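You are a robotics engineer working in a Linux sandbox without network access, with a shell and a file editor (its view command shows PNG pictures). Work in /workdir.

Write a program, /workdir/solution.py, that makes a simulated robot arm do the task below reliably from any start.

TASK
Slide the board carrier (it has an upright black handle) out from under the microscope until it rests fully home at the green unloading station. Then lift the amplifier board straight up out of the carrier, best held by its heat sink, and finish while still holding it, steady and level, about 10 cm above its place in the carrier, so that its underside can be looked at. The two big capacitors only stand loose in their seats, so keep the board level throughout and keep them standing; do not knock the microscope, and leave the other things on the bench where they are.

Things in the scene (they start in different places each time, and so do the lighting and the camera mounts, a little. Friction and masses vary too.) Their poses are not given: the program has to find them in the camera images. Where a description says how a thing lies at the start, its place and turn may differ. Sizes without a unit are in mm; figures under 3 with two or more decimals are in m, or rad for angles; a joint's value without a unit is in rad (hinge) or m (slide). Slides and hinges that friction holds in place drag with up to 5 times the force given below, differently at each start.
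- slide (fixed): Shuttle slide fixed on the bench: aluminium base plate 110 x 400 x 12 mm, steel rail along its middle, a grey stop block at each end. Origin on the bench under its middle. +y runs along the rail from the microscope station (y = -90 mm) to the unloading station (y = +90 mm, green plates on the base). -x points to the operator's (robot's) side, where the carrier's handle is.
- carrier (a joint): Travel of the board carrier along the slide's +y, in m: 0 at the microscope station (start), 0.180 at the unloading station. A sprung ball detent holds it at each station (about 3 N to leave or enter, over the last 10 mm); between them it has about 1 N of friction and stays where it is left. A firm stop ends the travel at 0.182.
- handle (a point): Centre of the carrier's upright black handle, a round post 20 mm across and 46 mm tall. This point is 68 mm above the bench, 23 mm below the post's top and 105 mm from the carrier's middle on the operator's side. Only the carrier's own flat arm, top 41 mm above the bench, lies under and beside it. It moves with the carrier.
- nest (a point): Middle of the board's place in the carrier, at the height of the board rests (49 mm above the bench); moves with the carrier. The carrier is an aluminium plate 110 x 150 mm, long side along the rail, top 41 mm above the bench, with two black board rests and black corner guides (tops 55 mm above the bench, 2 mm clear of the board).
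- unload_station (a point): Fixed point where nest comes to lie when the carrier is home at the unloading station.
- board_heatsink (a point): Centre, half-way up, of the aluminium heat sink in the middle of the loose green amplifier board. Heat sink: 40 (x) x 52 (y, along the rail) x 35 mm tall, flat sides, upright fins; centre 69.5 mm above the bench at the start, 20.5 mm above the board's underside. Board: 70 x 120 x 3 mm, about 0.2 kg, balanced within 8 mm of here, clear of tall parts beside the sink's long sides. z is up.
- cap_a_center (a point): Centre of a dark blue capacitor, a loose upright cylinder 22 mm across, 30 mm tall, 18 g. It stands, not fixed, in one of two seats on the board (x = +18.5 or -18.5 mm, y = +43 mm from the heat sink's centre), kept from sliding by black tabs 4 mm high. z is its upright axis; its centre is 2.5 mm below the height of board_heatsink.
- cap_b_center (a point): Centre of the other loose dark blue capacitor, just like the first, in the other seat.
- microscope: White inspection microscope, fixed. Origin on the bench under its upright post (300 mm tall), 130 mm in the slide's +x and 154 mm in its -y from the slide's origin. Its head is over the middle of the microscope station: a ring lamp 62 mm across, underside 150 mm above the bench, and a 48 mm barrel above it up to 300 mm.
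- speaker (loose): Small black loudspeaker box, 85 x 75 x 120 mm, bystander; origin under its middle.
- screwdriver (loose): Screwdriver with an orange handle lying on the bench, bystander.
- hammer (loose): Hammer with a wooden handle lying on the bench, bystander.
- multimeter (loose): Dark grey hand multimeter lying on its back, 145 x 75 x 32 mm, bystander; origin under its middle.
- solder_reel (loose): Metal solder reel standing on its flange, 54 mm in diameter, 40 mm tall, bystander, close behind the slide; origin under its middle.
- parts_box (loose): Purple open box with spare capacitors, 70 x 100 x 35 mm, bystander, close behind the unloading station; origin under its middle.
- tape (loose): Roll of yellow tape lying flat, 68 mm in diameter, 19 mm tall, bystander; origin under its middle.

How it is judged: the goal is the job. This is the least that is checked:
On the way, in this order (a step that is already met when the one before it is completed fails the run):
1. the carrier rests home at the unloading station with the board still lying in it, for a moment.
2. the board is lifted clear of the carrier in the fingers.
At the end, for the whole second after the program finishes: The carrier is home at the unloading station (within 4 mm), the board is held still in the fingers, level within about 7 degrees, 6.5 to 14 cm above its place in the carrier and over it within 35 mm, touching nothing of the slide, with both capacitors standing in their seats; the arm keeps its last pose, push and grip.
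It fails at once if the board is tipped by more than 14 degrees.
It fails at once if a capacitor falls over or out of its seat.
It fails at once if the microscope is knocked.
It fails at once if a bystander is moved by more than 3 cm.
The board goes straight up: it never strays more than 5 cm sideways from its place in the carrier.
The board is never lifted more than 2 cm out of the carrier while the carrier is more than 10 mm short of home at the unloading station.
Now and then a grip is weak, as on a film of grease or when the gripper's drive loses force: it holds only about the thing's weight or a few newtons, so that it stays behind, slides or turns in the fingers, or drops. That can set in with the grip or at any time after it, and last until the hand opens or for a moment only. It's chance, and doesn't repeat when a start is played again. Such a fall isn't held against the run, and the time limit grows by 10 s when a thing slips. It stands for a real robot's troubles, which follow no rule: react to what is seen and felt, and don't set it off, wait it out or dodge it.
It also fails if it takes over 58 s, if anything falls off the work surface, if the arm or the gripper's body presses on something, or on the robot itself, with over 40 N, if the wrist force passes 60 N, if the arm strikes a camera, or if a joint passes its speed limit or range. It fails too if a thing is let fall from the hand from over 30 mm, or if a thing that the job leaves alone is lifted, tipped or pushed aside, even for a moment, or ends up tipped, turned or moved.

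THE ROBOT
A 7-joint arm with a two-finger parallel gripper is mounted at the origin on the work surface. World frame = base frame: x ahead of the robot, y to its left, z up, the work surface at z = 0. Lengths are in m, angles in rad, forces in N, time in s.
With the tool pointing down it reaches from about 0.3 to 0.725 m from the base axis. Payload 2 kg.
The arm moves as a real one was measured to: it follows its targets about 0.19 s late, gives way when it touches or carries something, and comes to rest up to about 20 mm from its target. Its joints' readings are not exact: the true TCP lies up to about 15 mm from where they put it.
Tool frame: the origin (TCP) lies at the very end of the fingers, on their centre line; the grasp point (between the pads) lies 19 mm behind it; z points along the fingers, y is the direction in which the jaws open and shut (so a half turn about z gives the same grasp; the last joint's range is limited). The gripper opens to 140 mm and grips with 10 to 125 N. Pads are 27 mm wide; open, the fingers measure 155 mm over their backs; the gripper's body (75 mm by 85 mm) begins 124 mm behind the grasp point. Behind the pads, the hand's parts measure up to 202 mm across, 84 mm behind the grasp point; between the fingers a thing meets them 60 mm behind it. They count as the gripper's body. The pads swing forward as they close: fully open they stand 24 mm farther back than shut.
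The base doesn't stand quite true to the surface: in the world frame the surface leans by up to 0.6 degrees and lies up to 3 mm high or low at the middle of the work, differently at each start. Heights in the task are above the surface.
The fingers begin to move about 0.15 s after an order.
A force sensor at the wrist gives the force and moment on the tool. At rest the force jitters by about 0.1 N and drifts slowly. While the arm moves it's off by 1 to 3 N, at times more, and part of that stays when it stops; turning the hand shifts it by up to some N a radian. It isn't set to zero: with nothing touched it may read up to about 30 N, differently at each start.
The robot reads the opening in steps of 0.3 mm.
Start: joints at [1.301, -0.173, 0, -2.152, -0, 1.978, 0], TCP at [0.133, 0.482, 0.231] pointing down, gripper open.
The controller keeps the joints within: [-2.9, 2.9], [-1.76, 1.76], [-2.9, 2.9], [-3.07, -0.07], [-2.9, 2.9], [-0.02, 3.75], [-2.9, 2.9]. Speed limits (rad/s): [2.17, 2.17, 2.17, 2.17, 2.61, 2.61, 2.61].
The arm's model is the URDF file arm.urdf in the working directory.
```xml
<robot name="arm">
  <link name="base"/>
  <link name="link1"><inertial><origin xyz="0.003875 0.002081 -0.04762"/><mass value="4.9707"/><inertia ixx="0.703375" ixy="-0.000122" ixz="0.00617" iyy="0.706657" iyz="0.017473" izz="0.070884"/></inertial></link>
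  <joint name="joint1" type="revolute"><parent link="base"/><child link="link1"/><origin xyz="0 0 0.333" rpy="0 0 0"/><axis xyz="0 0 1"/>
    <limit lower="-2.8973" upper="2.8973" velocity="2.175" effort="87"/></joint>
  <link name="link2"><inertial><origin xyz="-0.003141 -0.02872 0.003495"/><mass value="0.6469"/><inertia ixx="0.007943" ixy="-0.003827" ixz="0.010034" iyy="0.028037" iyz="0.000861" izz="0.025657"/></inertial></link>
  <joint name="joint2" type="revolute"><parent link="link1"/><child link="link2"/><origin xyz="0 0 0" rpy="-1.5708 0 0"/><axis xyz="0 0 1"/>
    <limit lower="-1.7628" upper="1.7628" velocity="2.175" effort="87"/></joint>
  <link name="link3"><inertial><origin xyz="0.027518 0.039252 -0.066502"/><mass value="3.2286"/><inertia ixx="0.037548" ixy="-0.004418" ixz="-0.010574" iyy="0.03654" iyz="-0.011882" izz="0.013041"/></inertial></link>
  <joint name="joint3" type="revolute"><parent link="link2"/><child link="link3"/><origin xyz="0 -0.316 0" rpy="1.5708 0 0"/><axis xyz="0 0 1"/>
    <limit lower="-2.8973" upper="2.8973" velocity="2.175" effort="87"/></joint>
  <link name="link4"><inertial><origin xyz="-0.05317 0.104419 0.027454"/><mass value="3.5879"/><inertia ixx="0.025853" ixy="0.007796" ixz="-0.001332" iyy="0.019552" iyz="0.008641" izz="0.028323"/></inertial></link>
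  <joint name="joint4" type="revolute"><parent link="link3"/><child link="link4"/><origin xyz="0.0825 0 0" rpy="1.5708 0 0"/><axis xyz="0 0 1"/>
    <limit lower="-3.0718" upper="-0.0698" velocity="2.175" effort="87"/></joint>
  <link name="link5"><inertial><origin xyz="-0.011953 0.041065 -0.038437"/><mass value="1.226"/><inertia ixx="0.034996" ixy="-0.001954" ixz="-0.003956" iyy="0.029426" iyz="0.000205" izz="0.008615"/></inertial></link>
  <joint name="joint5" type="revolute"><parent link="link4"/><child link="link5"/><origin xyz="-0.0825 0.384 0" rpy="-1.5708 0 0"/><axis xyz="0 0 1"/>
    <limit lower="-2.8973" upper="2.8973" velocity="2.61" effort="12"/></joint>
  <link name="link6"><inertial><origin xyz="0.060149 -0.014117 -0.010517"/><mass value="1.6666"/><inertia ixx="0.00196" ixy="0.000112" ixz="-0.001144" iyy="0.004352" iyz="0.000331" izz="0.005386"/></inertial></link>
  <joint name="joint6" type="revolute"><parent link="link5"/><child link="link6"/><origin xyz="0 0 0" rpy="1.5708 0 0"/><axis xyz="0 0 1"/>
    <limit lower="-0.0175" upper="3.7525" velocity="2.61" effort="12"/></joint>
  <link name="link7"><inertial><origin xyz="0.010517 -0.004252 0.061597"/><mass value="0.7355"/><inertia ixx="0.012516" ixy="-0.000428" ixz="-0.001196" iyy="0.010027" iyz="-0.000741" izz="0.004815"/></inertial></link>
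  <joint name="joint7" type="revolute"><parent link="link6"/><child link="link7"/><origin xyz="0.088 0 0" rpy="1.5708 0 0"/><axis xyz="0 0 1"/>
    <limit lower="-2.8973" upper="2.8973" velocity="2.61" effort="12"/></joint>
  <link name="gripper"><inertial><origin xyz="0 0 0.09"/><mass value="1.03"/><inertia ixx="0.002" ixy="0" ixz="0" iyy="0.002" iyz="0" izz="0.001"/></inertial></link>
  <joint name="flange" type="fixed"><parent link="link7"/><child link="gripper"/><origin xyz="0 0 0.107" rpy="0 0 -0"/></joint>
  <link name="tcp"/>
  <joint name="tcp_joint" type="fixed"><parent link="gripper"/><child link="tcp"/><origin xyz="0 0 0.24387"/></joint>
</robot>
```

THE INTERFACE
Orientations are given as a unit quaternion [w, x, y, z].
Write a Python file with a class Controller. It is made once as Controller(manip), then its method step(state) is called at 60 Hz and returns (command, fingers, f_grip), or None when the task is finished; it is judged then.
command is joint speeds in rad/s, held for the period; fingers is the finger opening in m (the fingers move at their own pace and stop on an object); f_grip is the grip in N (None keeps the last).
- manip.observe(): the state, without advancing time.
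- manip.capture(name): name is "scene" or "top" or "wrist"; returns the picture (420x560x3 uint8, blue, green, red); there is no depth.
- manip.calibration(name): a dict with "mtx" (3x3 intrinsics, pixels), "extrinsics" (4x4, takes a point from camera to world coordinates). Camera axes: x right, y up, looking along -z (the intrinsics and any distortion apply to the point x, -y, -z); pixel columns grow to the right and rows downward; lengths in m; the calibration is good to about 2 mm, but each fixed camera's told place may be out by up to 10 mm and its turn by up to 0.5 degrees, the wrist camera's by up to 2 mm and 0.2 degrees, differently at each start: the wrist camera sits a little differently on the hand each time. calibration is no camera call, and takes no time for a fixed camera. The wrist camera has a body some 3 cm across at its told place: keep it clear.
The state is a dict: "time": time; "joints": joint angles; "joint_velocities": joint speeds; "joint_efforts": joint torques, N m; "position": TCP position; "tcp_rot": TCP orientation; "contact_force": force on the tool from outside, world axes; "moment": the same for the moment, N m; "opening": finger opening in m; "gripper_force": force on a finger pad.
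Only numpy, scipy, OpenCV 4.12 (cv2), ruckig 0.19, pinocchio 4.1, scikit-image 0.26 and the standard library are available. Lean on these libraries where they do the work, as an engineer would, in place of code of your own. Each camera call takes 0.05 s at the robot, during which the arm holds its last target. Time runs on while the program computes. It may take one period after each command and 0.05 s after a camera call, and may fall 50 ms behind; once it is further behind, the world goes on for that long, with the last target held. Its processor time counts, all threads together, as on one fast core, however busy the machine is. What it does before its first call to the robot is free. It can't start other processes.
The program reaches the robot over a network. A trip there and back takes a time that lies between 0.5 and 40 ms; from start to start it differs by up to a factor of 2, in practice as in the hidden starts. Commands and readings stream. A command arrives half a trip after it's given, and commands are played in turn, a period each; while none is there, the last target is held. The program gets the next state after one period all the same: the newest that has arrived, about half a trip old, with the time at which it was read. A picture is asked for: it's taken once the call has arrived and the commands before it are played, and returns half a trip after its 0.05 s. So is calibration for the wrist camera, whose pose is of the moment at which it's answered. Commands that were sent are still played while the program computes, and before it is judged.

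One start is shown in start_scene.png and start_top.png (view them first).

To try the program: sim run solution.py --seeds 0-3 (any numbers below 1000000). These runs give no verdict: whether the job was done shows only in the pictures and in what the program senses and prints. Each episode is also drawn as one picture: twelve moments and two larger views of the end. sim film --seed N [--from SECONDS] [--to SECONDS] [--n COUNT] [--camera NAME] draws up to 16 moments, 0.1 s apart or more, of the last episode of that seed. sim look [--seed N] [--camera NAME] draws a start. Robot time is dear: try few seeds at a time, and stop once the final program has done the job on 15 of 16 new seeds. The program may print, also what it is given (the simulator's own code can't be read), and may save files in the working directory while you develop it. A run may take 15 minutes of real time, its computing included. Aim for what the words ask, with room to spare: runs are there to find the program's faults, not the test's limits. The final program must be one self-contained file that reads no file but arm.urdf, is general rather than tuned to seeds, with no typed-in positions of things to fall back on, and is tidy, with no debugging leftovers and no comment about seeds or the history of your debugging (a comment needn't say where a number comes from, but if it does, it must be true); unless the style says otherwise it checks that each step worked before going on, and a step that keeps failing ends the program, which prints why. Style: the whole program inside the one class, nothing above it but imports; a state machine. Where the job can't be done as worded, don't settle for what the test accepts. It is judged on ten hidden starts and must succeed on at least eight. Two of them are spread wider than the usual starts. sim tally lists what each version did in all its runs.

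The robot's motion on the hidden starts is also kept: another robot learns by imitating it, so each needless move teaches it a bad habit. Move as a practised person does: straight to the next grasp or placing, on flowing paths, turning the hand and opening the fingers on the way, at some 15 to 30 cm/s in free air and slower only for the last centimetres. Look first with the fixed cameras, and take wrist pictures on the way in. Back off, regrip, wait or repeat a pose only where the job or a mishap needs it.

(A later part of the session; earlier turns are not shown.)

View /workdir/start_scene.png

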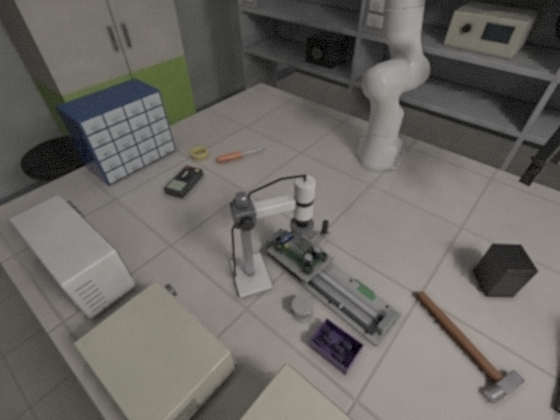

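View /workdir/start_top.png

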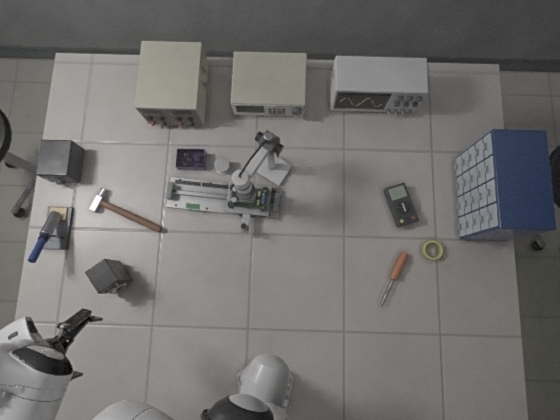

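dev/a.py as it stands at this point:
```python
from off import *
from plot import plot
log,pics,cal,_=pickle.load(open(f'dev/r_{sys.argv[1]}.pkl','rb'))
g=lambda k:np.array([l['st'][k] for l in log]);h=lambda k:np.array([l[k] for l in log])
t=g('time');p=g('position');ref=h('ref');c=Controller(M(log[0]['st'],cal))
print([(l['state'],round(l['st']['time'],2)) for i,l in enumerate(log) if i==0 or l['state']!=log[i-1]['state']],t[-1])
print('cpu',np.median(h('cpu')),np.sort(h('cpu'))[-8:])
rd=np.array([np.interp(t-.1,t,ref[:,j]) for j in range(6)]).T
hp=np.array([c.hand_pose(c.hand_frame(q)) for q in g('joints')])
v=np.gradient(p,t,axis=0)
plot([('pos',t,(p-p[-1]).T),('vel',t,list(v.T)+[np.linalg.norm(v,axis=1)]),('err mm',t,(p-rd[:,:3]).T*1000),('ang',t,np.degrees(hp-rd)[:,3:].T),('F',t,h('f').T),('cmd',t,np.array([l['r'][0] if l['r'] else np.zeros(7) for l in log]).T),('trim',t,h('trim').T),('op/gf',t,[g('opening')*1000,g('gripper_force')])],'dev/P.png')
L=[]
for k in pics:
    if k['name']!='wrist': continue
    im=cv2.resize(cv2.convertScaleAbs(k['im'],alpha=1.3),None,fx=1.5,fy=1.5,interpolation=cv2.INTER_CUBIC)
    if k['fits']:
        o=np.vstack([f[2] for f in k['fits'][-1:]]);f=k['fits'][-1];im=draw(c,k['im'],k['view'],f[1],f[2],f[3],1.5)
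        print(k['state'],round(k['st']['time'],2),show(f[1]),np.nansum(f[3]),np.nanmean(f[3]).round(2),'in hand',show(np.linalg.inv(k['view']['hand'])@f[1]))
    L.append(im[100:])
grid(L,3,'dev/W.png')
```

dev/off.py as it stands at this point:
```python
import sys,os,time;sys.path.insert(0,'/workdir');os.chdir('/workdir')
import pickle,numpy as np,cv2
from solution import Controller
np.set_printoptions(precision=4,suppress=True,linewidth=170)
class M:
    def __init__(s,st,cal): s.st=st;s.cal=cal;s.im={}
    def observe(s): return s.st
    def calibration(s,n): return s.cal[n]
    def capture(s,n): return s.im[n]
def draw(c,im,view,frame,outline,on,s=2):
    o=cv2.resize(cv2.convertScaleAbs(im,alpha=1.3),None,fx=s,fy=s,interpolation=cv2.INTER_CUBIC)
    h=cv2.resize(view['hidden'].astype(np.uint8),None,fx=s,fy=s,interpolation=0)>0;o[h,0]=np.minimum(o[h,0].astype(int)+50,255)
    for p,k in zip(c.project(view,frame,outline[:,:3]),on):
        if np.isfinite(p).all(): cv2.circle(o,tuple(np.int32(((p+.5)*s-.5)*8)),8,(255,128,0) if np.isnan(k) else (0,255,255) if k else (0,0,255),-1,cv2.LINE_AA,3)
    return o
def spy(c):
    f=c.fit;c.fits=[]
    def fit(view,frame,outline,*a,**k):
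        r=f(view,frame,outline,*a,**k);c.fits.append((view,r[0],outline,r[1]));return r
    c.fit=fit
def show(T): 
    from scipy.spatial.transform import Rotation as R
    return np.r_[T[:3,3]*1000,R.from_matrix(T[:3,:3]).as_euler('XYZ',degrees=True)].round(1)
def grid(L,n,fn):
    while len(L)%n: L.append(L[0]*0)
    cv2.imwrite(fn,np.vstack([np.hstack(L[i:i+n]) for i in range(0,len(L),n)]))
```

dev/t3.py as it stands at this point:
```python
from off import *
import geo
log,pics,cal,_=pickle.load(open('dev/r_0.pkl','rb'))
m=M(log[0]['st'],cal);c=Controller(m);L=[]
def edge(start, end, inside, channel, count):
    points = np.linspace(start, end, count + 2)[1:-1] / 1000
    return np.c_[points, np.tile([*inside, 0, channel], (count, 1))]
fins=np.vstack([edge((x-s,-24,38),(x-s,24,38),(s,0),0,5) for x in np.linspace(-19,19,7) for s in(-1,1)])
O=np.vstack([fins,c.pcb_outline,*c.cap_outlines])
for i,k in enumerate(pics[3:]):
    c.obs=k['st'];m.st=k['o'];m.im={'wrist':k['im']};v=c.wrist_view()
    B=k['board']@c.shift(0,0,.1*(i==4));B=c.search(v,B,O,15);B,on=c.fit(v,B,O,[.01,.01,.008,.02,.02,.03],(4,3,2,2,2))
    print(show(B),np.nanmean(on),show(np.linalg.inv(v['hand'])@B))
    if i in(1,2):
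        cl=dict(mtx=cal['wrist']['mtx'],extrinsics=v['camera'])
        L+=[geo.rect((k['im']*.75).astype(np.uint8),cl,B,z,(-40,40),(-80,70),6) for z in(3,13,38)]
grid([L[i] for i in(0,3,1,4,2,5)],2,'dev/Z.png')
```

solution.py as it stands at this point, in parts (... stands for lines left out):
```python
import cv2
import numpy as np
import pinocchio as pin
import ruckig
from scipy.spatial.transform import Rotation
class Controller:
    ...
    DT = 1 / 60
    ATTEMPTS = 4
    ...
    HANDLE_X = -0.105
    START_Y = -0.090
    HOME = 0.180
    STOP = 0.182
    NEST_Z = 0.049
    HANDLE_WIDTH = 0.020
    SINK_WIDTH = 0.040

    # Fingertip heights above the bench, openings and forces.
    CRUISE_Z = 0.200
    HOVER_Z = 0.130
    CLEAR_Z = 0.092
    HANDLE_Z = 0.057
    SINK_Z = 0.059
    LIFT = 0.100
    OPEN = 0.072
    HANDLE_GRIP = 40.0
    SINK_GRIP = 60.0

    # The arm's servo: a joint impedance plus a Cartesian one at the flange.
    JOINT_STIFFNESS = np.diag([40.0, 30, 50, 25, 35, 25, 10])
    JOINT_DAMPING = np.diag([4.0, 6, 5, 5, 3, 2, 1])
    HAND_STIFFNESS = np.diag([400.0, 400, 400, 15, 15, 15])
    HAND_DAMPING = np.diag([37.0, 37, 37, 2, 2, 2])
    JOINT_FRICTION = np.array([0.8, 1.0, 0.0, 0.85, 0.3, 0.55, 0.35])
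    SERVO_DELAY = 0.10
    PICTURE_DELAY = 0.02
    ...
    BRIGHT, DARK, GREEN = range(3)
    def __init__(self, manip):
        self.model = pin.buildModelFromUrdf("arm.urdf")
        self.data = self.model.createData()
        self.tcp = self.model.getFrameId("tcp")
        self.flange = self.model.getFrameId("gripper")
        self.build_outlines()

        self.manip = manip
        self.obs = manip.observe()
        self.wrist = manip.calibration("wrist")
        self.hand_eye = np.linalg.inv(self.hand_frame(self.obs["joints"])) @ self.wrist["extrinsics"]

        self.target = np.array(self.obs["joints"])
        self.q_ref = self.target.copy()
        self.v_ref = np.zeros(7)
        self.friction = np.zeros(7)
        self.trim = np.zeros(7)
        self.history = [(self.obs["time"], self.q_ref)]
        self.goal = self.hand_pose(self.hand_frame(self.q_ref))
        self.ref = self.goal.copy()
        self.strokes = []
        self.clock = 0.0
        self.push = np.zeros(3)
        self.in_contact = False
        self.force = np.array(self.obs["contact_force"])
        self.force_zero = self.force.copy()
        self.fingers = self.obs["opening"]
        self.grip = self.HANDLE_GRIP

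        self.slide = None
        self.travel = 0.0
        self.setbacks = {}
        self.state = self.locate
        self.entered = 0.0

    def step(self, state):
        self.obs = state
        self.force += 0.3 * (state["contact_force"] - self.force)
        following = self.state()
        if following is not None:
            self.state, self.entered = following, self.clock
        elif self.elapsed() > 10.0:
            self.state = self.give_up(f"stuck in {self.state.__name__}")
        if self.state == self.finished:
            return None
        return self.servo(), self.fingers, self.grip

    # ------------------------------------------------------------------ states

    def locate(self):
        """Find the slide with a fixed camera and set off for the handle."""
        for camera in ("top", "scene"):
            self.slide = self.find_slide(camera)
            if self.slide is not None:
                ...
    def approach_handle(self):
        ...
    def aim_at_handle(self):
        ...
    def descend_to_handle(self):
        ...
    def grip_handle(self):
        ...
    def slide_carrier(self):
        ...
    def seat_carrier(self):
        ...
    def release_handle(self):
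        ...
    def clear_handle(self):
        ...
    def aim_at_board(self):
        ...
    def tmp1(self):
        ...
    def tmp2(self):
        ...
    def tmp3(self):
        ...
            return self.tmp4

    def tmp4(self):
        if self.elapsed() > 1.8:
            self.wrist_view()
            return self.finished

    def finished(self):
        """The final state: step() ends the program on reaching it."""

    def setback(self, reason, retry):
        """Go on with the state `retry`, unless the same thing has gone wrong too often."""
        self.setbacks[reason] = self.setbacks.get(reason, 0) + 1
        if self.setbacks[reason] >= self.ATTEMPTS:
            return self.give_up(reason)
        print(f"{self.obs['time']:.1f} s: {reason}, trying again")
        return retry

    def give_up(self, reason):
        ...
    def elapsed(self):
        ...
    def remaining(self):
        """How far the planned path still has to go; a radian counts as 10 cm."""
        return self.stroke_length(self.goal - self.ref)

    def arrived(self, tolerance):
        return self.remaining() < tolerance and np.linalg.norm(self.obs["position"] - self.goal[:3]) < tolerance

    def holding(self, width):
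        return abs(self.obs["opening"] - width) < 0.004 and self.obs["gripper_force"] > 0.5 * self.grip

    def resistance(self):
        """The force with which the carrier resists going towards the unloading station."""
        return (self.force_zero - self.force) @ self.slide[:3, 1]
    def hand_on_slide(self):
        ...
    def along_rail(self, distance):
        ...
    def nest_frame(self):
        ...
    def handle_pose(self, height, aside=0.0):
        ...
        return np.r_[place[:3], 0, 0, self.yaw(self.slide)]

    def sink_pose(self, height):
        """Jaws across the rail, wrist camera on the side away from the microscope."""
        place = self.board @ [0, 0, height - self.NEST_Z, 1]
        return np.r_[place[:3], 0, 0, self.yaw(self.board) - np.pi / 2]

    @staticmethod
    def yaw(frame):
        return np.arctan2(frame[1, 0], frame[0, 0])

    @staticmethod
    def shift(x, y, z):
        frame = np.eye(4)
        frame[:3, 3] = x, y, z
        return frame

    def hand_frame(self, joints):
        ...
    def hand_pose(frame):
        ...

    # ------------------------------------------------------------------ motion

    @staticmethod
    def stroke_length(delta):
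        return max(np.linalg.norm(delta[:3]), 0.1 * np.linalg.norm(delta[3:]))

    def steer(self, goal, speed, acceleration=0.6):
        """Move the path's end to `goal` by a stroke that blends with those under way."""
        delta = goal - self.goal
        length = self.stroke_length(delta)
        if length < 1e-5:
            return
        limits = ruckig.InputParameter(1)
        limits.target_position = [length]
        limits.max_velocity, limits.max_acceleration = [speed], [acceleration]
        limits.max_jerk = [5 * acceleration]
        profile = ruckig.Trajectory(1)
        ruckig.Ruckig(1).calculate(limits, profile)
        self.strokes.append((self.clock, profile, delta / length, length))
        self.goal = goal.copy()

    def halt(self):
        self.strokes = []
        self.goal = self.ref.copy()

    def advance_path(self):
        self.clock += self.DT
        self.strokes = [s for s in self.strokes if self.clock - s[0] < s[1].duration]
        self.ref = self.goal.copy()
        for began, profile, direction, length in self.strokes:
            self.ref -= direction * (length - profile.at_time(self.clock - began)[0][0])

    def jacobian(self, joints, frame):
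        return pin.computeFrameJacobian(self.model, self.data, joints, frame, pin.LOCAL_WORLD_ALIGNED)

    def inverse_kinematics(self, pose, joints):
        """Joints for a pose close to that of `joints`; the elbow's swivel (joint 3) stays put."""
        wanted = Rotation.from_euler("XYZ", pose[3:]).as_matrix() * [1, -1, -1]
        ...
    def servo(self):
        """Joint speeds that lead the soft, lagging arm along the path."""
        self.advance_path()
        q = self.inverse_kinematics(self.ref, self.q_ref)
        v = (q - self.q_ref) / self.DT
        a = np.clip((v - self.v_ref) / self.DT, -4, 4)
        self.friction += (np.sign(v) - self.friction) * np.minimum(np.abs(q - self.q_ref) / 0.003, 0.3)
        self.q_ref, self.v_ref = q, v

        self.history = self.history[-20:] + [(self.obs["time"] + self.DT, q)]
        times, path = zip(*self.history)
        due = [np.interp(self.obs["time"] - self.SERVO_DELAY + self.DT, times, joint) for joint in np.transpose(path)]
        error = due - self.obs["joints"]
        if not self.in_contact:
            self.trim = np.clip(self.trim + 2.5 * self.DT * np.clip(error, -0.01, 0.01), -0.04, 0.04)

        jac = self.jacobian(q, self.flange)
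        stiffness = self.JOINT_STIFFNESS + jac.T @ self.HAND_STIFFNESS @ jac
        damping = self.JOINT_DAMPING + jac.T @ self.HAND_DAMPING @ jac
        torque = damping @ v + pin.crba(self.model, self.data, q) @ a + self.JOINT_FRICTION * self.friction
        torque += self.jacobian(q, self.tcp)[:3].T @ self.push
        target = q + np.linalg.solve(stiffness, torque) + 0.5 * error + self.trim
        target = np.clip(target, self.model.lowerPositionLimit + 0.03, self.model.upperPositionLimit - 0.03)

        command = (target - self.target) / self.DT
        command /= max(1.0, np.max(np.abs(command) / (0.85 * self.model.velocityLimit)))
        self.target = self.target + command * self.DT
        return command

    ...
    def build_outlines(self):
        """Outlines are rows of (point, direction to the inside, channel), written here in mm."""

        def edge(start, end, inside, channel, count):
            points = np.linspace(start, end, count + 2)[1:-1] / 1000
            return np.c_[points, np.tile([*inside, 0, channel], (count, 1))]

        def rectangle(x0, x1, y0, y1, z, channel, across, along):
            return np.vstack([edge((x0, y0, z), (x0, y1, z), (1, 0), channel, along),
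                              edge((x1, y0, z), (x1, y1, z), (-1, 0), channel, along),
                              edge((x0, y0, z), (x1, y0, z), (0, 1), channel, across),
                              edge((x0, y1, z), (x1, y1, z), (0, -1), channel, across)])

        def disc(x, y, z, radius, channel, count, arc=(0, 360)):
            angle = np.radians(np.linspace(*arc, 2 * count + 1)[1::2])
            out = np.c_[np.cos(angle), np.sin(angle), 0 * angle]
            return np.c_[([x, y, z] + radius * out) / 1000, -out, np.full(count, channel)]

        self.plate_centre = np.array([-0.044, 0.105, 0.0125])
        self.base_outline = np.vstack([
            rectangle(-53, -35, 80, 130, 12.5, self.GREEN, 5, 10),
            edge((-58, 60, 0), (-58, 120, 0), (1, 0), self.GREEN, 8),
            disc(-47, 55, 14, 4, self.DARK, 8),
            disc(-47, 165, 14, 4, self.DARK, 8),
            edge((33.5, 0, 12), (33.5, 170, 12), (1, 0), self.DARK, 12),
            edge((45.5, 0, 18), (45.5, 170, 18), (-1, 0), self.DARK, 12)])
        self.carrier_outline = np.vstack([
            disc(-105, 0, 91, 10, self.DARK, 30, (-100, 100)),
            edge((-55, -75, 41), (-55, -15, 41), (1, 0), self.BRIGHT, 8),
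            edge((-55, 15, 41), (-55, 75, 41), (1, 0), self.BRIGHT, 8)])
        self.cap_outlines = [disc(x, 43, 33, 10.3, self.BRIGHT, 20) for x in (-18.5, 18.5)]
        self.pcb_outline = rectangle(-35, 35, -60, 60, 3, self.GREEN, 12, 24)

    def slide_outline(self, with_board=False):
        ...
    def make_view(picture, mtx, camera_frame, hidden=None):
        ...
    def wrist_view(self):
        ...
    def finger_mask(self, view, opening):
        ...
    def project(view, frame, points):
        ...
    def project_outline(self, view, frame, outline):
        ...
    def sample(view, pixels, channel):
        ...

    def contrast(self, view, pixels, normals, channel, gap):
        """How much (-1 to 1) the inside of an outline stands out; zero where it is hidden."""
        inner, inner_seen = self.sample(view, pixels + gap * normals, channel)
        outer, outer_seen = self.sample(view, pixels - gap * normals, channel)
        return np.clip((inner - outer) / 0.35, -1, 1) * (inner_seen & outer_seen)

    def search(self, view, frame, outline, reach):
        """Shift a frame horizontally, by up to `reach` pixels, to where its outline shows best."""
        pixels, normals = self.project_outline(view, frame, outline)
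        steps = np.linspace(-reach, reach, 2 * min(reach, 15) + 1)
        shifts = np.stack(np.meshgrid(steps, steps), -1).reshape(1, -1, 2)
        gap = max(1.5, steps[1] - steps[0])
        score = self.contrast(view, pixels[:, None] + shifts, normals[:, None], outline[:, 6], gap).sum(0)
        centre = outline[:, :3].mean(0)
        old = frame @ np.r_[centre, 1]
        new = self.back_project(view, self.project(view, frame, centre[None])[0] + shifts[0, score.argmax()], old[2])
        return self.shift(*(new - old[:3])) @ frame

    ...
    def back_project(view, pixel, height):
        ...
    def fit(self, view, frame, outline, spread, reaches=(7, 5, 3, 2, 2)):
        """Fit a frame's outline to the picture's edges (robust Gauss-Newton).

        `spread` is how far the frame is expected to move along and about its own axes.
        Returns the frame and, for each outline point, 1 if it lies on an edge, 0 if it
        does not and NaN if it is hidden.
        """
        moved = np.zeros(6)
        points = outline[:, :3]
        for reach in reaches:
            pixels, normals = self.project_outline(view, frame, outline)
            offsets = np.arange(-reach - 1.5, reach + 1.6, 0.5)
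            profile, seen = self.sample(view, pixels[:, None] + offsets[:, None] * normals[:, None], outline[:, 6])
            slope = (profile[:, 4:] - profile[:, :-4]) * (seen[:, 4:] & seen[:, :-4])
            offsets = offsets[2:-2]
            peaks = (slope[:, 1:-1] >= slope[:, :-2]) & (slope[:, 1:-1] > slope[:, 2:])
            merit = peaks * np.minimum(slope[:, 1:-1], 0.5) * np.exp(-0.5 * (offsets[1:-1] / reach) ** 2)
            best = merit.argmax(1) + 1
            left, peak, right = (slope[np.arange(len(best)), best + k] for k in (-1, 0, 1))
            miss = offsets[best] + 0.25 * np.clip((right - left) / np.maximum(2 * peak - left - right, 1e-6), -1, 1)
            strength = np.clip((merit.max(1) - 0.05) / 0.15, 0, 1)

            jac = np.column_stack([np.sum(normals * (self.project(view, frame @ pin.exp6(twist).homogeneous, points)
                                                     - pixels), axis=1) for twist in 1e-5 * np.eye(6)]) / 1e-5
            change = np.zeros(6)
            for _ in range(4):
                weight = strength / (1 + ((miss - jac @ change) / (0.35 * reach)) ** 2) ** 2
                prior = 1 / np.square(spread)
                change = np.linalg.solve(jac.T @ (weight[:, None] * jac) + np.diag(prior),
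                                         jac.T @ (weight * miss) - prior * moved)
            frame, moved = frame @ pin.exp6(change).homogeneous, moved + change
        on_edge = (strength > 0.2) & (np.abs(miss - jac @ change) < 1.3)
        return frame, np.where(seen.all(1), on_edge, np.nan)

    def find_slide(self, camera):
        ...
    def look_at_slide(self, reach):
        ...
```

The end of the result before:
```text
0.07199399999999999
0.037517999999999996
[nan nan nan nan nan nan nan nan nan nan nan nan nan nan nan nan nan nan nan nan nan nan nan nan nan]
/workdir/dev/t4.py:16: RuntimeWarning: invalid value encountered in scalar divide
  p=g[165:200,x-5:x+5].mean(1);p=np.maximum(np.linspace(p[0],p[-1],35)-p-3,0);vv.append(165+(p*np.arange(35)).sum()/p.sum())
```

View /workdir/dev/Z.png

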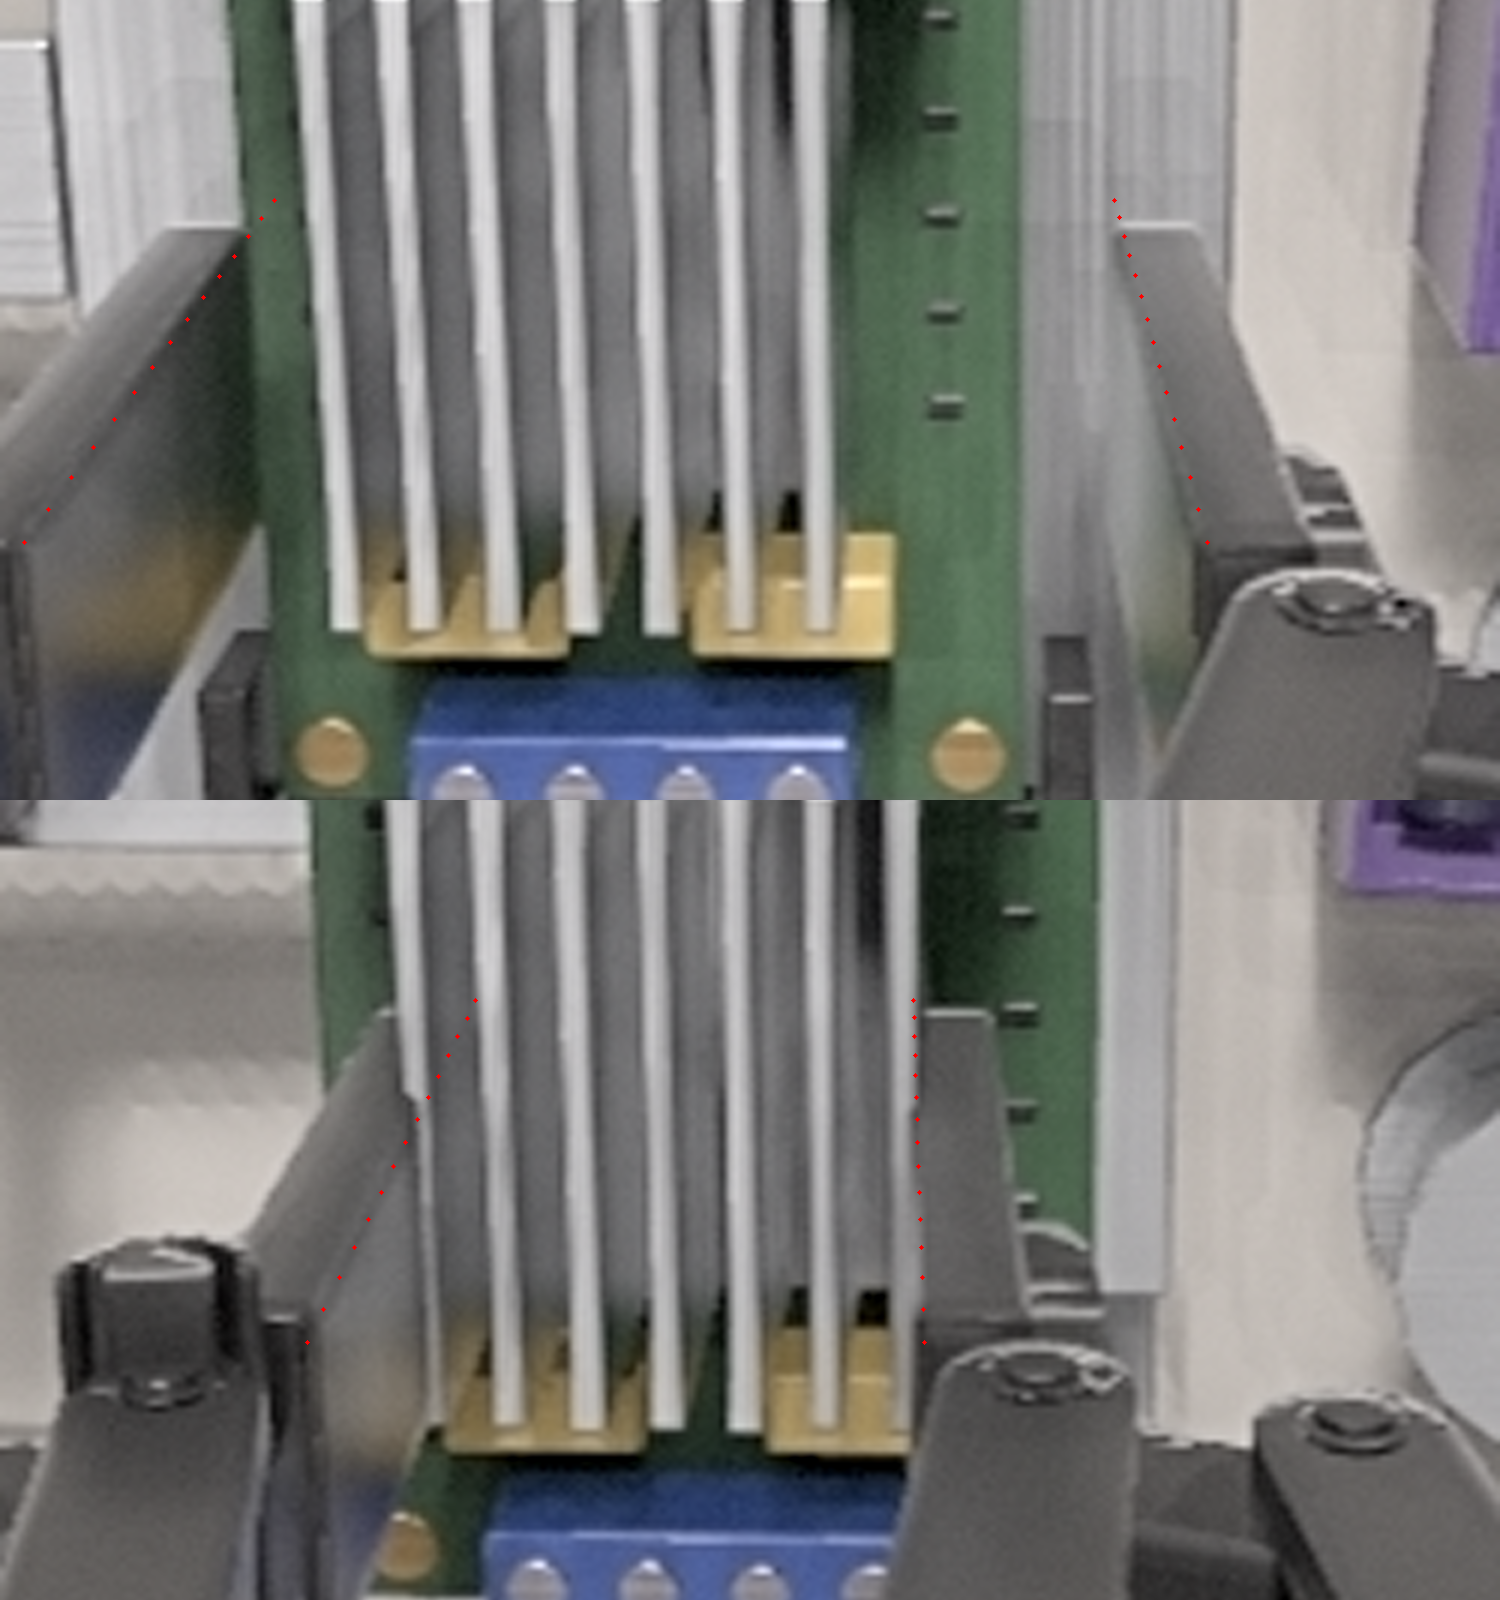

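```bash
cd /workdir; python - <<'E'
s=open('solution.py').read()
a=s.index("    # ------------------------------------------------------------------ states");b=s.index("    def finished(self)")
s=s[:a]+'''    # ------------------------------------------------------------------ states: the carrier

    def locate(self):
        """Find the slide with a fixed camera and set off for the handle, turning the hand early."""
        for camera in ("top", "scene"):
            self.slide = self.find_slide(camera)
            if self.slide is not None:
                goal = self.handle_pose(self.CRUISE_Z, aside=0.02)
                self.steer(np.r_[self.goal[:3], goal[3:]], 0.08, 0.2)
                self.steer(goal, 0.28)
                return self.approach_handle
        return self.setback("the slide is not seen", self.locate)

    def approach_handle(self):
        """A first wrist picture takes out most of the fixed camera's and the arm's error."""
        if self.remaining() < 0.15:
            self.look_at_slide(reach=45)
            self.fingers = self.OPEN
            self.steer(self.handle_pose(self.HOVER_Z), 0.08, 0.3)
            return self.aim_at_handle

    def aim_at_handle(self):
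        if np.linalg.norm((self.goal - self.ref)[:2]) < 0.012:
            if not self.look_at_slide(reach=24):
                return self.setback("the handle is not seen", self.aim_at_handle)
            self.descend(self.handle_pose(self.HANDLE_Z), 0.09)
            return self.descend_to_handle

    def descend_to_handle(self):
        if self.blocked():
            return self.setback("the way down to the handle is blocked", self.leave_handle(self.refind_handle))
        if self.arrived(0.004):
            self.close_fingers(self.HANDLE_GRIP)
            return self.grip_handle

    def grip_handle(self):
        if self.holding(self.HANDLE_WIDTH):
            self.hand_offset = self.travel - self.hand_along_rail()
            self.drag = 0.0
            self.steer(self.goal + self.along_rail(self.HOME - self.travel - 0.008), 0.16, 0.4)
            return self.slide_carrier
        if self.elapsed() > 0.8:
            return self.setback("the handle is not in the fingers", self.leave_handle(self.refind_handle))

    def slide_carrier(self):
        if not self.follow_carrier():
            return self.setback("the handle slipped", self.leave_handle(self.refind_handle))
        if self.remaining() < 0.015:
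            self.steer(self.goal + self.along_rail(0.05), 0.04, 0.2)
            return self.seat_carrier

    def seat_carrier(self):
        """Go on slowly through the detent until the end stop is felt."""
        if not self.follow_carrier():
            return self.setback("the handle slipped", self.leave_handle(self.refind_handle))
        at_end = abs(self.travel - self.STOP) < 0.010
        if at_end and self.speed() < 0.015 and self.resistance() > self.drag + 5.0:
            self.slide = self.slide @ self.shift(0, self.travel - self.STOP, 0)
            self.travel = self.STOP
            return self.leave_handle(self.cross_to_board)
        if self.resistance() > self.PUSH_LIMIT or self.remaining() == 0:
            return self.setback("the carrier is not home", self.leave_handle(self.refind_handle))

    def release_handle(self):
        if self.obs["opening"] > self.HANDLE_WIDTH + 0.008 and self.elapsed() > 0.2:
            self.in_contact = False
            self.steer(np.r_[self.goal[:2], self.handle_pose(self.CROSS_Z)[2:]], 0.18)
            return self.after_release

    def refind_handle(self):
        """After a mishap: see from above how far the carrier has come."""
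        if self.remaining() < 0.005:
            if not self.look_at_carrier():
                return self.setback("the handle is not seen", self.refind_handle)
            self.descend(self.handle_pose(self.HANDLE_Z), 0.09)
            return self.descend_to_handle

    # ------------------------------------------------------------------ states: the board

    def cross_to_board(self):
        if self.handle_pose(self.CROSS_Z)[2] - self.ref[2] < 0.035:
            self.nest = None
            self.board = self.slide @ self.shift(0, self.START_Y + self.travel, self.NEST_Z)
            self.steer(self.sink_pose(self.CROSS_Z), 0.17)
            return self.aim_at_board

    def aim_at_board(self):
        if self.remaining() < 0.02 and self.obs["opening"] > self.OPEN - 0.005:
            board = self.find_board(self.wrist_view(), self.board, reach=36)
            if board is None:
                return self.setback("the board is not seen", self.aim_at_board)
            if self.nest is None:
                short = (self.board[:3, 3] - board[:3, 3]) @ self.slide[:3, 1]
                if short > 0.018:
                    self.travel -= short
                    self.steer(self.handle_pose(self.CROSS_Z), 0.17)
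                    return self.setback("the carrier is not home", self.refind_handle)
                self.nest = board
            elif self.difference(self.nest, board)[1] > np.radians(12):
                return self.give_up("the board has come to lie askew")
            self.board = board
            self.descend(self.sink_pose(self.SINK_Z), 0.11)
            return self.descend_to_sink

    def descend_to_sink(self):
        if self.blocked():
            self.halt()
            self.steer(self.sink_pose(self.HOVER_Z), 0.12)
            return self.setback("the way down to the heat sink is blocked", self.aim_at_board)
        if self.arrived(0.004):
            self.close_fingers(self.SINK_GRIP)
            return self.grip_sink

    def grip_sink(self):
        """Note how the board sits in the hand, then ease it off its rests."""
        if self.holding(self.SINK_WIDTH) and self.obs["gripper_force"] > 0.7 * self.grip:
            self.in_hand = np.linalg.inv(self.hand_frame(self.obs["joints"])) @ self.board
            if self.look_at_held_board() is not None:
                self.grip_height = self.obs["position"][2]
                self.load = np.array([0, 0, self.BOARD_WEIGHT])
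                self.steer(self.goal + [0, 0, 0.02, 0, 0, 0], 0.04, 0.3)
                return self.ease_board_out
        if self.elapsed() > 0.8:
            return self.setback("the grip on the heat sink is not firm", self.let_go_of_board())

    def ease_board_out(self):
        if not self.holding(self.SINK_WIDTH) or self.obs["position"][2] > self.grip_height + 0.006:
            mishap = self.check_board()
            if mishap is None:
                self.in_contact = False
                self.steer(self.carry_pose(self.LIFT), 0.13, 0.4)
            return mishap or self.lift_board

    def lift_board(self):
        if not self.holding(self.SINK_WIDTH) or self.remaining() < self.LIFT / 2:
            return self.check_board() or self.hold_board

    def hold_board(self):
        if not self.holding(self.SINK_WIDTH) or (self.arrived(0.006) and self.speed() < 0.004):
            mishap = self.check_board()
            if mishap is None and not self.capacitors_stand:
                return self.give_up("a capacitor is not seen standing in its seat")
            if mishap is None:
                print(f"{self.obs['time']:.1f} s: done, the board is held level above its place in the carrier")
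            return mishap or self.finished

    def set_board_down(self):
        if not self.holding(self.SINK_WIDTH) or (self.remaining() == 0 and self.speed() < 0.01):
            return self.let_go_of_board()

'''+s[b:]

a=s.index("    def setback(self")
s=s[:a]+'''    # ------------------------------------------------------------------ actions shared by states

    def descend(self, goal, speed):
        """Line up over the goal while going down to it."""
        self.force_zero = self.force.copy()
        self.steer(np.r_[goal[:2], self.goal[2], goal[3:]], 0.08, 0.4)
        self.steer(goal, speed, 0.4)

    def close_fingers(self, grip):
        self.force_zero = self.force.copy()
        self.fingers, self.grip = 0.0, grip
        self.in_contact = True

    def follow_carrier(self):
        """Track the carrier's travel and lean into its drag; false if the handle is lost."""
        play = max(self.obs["opening"] - self.HANDLE_WIDTH, 0) / 2
        self.travel = self.hand_along_rail() + self.hand_offset - play
        self.load = 0.7 * np.clip(self.resistance(), 0, self.PUSH_LIMIT) * self.along_rail(1)[:3]
        if self.travel < self.HOME - 0.02:
            self.drag = max(self.drag, self.resistance())
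        return self.holding(self.HANDLE_WIDTH)

    def leave_handle(self, then):
        """Stop pushing and open the fingers."""
        self.halt()
        self.steer(np.r_[self.obs["position"], self.goal[3:]], 0.1, 1.0)
        self.load = np.zeros(3)
        self.fingers = self.OPEN
        self.after_release = then
        return self.release_handle

    def check_board(self):
        """None if the board sits in the fingers as it did; else the state that deals with it."""
        slip = self.look_at_held_board() if self.holding(self.SINK_WIDTH) else None
        if not self.holding(self.SINK_WIDTH):
            return self.setback("the board slipped out of the fingers", self.let_go_of_board())
        if slip is None or slip[0] > 0.003 or slip[1] > np.radians(3):
            self.halt()
            down = self.carry_pose(0.0)
            self.steer(np.r_[down[:2], self.goal[2], down[3:]], 0.05, 0.4)
            self.steer(down, 0.12, 0.4)
            return self.setback("the board moved in the fingers", self.set_board_down)

    def let_go_of_board(self):
        self.halt()
        self.load = np.zeros(3)
        self.in_contact = False
        self.fingers = self.OPEN
        self.board = self.nest
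        return self.aim_at_board

'''+s[a:]

a=s.index("    def holding(self");b=s.index("    @staticmethod\n    def yaw(frame)")
s=s[:a]+'''    def speed(self):
        return np.linalg.norm(self.jacobian(self.obs["joints"], self.tcp)[:3] @ self.obs["joint_velocities"])

    def blocked(self):
        return np.linalg.norm(self.force - self.force_zero) > 9.0

    def holding(self, width):
        return abs(self.obs["opening"] - width) < 0.005

    def resistance(self):
        """The force with which the carrier resists going towards the unloading station."""
        return (self.force_zero - self.force) @ self.along_rail(1)[:3]

    def hand_along_rail(self):
        return self.obs["position"] @ self.along_rail(1)[:3]

    def along_rail(self, distance):
        yaw = self.yaw(self.slide)
        return distance * np.array([-np.sin(yaw), np.cos(yaw), 0, 0, 0, 0])

    def handle_pose(self, height, aside=0.0):
        """Jaws along the rail, wrist camera on the side away from the microscope."""
        place = self.slide @ [self.HANDLE_X - aside, self.START_Y + self.travel, height, 1]
        return np.r_[place[:3], 0, 0, self.yaw(self.slide)]

    def sink_pose(self, height):
        """Square to the board, jaws across the rail, wrist camera away from the microscope."""
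        grasp = self.shift(0, 0, height - self.NEST_Z)
        grasp[:3, :3] = [[0, -1, 0], [-1, 0, 0], [0, 0, -1]]
        return self.hand_pose(self.board @ grasp)

    def carry_pose(self, height):
        """The hand's pose that has the held board level, `height` above its place in the carrier."""
        return self.hand_pose(self.shift(0, 0, height) @ self.nest @ np.linalg.inv(self.in_hand))

    @staticmethod
    def difference(first, second):
        """How far apart two frames are, and the angle between their upright axes."""
        return np.linalg.norm(first[:3, 3] - second[:3, 3]), np.arccos(min(first[:3, 2] @ second[:3, 2], 1.0))

'''+s[b:]

a=s.index("    def steer(self");b=s.index("    def jacobian(self")
s=s[:a]+'''    def add_stroke(self, limits, direction):
        profile = ruckig.Trajectory(1)
        ruckig.Ruckig(1).calculate(limits, profile)
        length = profile.at_time(profile.duration)[0][0]
        self.strokes.append((self.clock, profile, direction, length))
        self.goal = self.goal + direction * length

    def steer(self, goal, speed, acceleration=0.6):
        """Move the path's end to `goal` by a stroke that blends with those under way."""
        length = self.stroke_length(goal - self.goal)
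        if length > 1e-5:
            limits = ruckig.InputParameter(1)
            limits.target_position, limits.max_velocity = [length], [speed]
            limits.max_acceleration, limits.max_jerk = [acceleration], [5 * acceleration]
            self.add_stroke(limits, (goal - self.goal) / length)

    def halt(self):
        """Drop the planned path and brake."""
        self.strokes, self.goal = [], self.ref.copy()
        speed = self.stroke_length(self.ref_rate)
        if speed > 1e-4:
            limits = ruckig.InputParameter(1)
            limits.control_interface = ruckig.ControlInterface.Velocity
            limits.current_velocity, limits.max_velocity = [speed], [speed]
            limits.max_acceleration, limits.max_jerk = [1.0], [8.0]
            self.add_stroke(limits, self.ref_rate / speed)

    def advance_path(self):
        self.clock += self.DT
        self.strokes = [s for s in self.strokes if self.clock - s[0] < s[1].duration]
        ref = self.goal.copy()
        for began, profile, direction, length in self.strokes:
            ref -= direction * (length - profile.at_time(self.clock - began)[0][0])
        self.ref, self.ref_rate = ref, (ref - self.ref) / self.DT

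'''+s[b:]
s=s.replace('''        torque += self.jacobian(q, self.tcp)[:3].T @ self.push
''','''        self.push += 0.25 * (self.load - self.push)
        torque += self.jacobian(q, self.tcp)[:3].T @ self.push
''')
s=s.replace('''        self.strokes = []
        self.clock = 0.0
        self.push = np.zeros(3)
''','''        self.ref_rate = np.zeros(6)
        self.strokes = []
        self.clock = 0.0
        self.load = np.zeros(3)
        self.push = np.zeros(3)
''')
s=s.replace('''        self.travel = 0.0
        self.setbacks''','''        self.travel = 0.0
        self.hand_offset = 0.0
        self.drag = 0.0
        self.after_release = None
        self.nest = None
        self.board = None
        self.in_hand = None
        self.grip_height = 0.0
        self.capacitors_stand = False
        self.setbacks''')
s=s.replace('''    CRUISE_Z = 0.200
    HOVER_Z = 0.130
    CLEAR_Z = 0.092
''','''    CRUISE_Z = 0.170
    CROSS_Z = 0.125
    HOVER_Z = 0.110
''').replace("SINK_GRIP = 60.0","SINK_GRIP = 50.0\n    PUSH_LIMIT = 32.0\n    BOARD_WEIGHT = 2.2")
s=s.replace('''        self.pcb_outline = rectangle(-35, 35, -60, 60, 3, self.GREEN, 12, 24)
''','''        self.pcb_outline = rectangle(-35, 35, -60, 60, 3, self.GREEN, 14, 18)
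        self.board_outline = np.vstack([
            self.pcb_outline,
            *(rectangle(x - 1, x + 1, -26, 26, 38, self.BRIGHT, 1, 3) for x in np.linspace(-19, 19, 7)),
            *(disc(x, -55, 4, 3.2, self.BRIGHT, 10) for x in (-30, 30)),
            *(disc(x, -53, 14, 2.7, self.BRIGHT, 6) for x in (-15, -5, 5, 15))])
''')
s+='''
    def look_at_carrier(self):
        """Correct the carrier's travel from a wrist picture; tells whether that worked."""
        view = self.wrist_view()
        outline = self.slide_outline(with_board=True)[len(self.base_outline):]
        frame = self.search(view, self.slide, outline, 60)
        frame, on_edge = self.fit(view, frame, outline, [0.01, 0.01, 0.002, 0.003, 0.003, 0.003])
        if np.nansum(on_edge) < 25:
            return False
        self.travel += (frame[:3, 3] - self.slide[:3, 3]) @ self.slide[:3, 1]
        return True

    def find_board(self, view, guess, reach):
        """The board's frame (origin in the middle of its underside), or None if it is not seen."""
        frame = self.search(view, guess, np.vstack([self.board_outline, *self.cap_outlines]), reach)
        frame, _ = self.fit(view, frame, np.vstack([self.board_outline, *self.cap_outlines]),
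                            [0.01, 0.01, 0.01, 0.04, 0.04, 0.04], (5, 4, 3))
        frame, on_edge = self.fit(view, frame, self.board_outline, [0.01, 0.01, 0.01, 0.04, 0.04, 0.04], (2, 2))
        return frame if np.nansum(on_edge) >= 50 and np.nanmean(on_edge) > 0.5 else None

    def look_at_held_board(self):
        """Update the board's place in the hand; returns how far it moved and tipped, None if unseen."""
        view = self.wrist_view()
        board = self.find_board(view, view["hand"] @ self.in_hand, reach=10)
        if board is None:
            return None
        before, self.in_hand = self.in_hand, np.linalg.inv(view["hand"]) @ board
        self.capacitors_stand = all(self.outline_contrast(view, board, cap, 3.5) > 0.4 for cap in self.cap_outlines)
        return self.difference(before, self.in_hand)
'''
s=s.replace('''                pixels, normals = self.project_outline(view, frame, outline)
                score = self.contrast(view, pixels[:, None], normals[:, None], outline[:, 6], 2.0).mean()
''','''                score = self.outline_contrast(view, frame, outline, 2.0)
''')
s=s.replace('''    def search(self''','''    def outline_contrast(self, view, frame, outline, gap):
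        pixels, normals = self.project_outline(view, frame, outline)
        return self.contrast(view, pixels[:, None], normals[:, None], outline[:, 6], gap).mean()

    def search(self''')
s=s.replace("2 * min(reach, 15) + 1","2 * min(reach // 2, 12) + 1")
open('solution.py','w').write(s)
E
cat > dev/t5.py <<'E'
from off import *
log,pics,cal,_=pickle.load(open('dev/r_0.pkl','rb'))
m=M(log[0]['st'],cal);c=Controller(m);spy(c);L=[]
for i,k in enumerate(pics[3:]):
    c.obs=k['st'];m.st=k['o'];m.im={'wrist':k['im']};t=time.process_time();v=c.wrist_view();t1=time.process_time()
    B=c.find_board(v,k['board']@c.shift(0,0,.1*(i==4)),36);t2=time.process_time();B=c.fits[-1][1]
    print(show(B),np.nansum(c.fits[-1][3]),np.nanmean(c.fits[-1][3]),show(np.linalg.inv(v['hand'])@B),t1-t,t2-t1,[c.outline_contrast(v,B,o,3.5) for o in c.cap_outlines])
    L.append(draw(c,(k['im']*.75).astype(np.uint8),*c.fits[-1],s=3)[250:1100,500:1100])
grid(L[:4],4,'dev/W.png')
E
python dev/t5.py
```

View /workdir/dev/W.png

```text
[534.8 121.   48.5  -1.7  -2.2   1.2] 133.0 0.8364779874213837 [  -7.3  -11.    79.  -178.2   -2.1   80.3] 0.05776902500000003 0.04928778899999986 [np.float32(1.0), np.float32(0.97589433)]
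[533.4 122.2  48.2  -1.2  -2.2   1.5] 134.0 0.8170731707317073 [  -9.9    4.    42.5 -177.8   -1.3   91.3] 0.011167664999999882 0.039174017000000116 [np.float32(1.0), np.float32(1.0)]
[532.6 122.8  48.4  -1.1  -2.2   1.5] 124.0 0.7898089171974523 [ -10.7    6.5   13.8 -177.8   -1.2   90.7] 0.013509936000000167 0.03616347700000011 [np.float32(0.9984436), np.float32(0.99547815)]
[535.2 122.6  43.8   0.1  -3.    1.2] 61.0 0.5648148148148148 [ -10.8   -0.6   18.9 -176.5    0.1   90.1] 0.012222734999999929 0.03774012500000001 [np.float32(0.9764066), np.float32(0.9550068)]
[536.2 122.4 146.9   1.1  -2.    0.7] 68.0 0.6238532110091743 [ -11.9    0.2   17.1 -178.     1.    89.8] 0.012192916000000054 0.035319057000000154 [np.float32(0.7725466), np.float32(0.9777891)]
```

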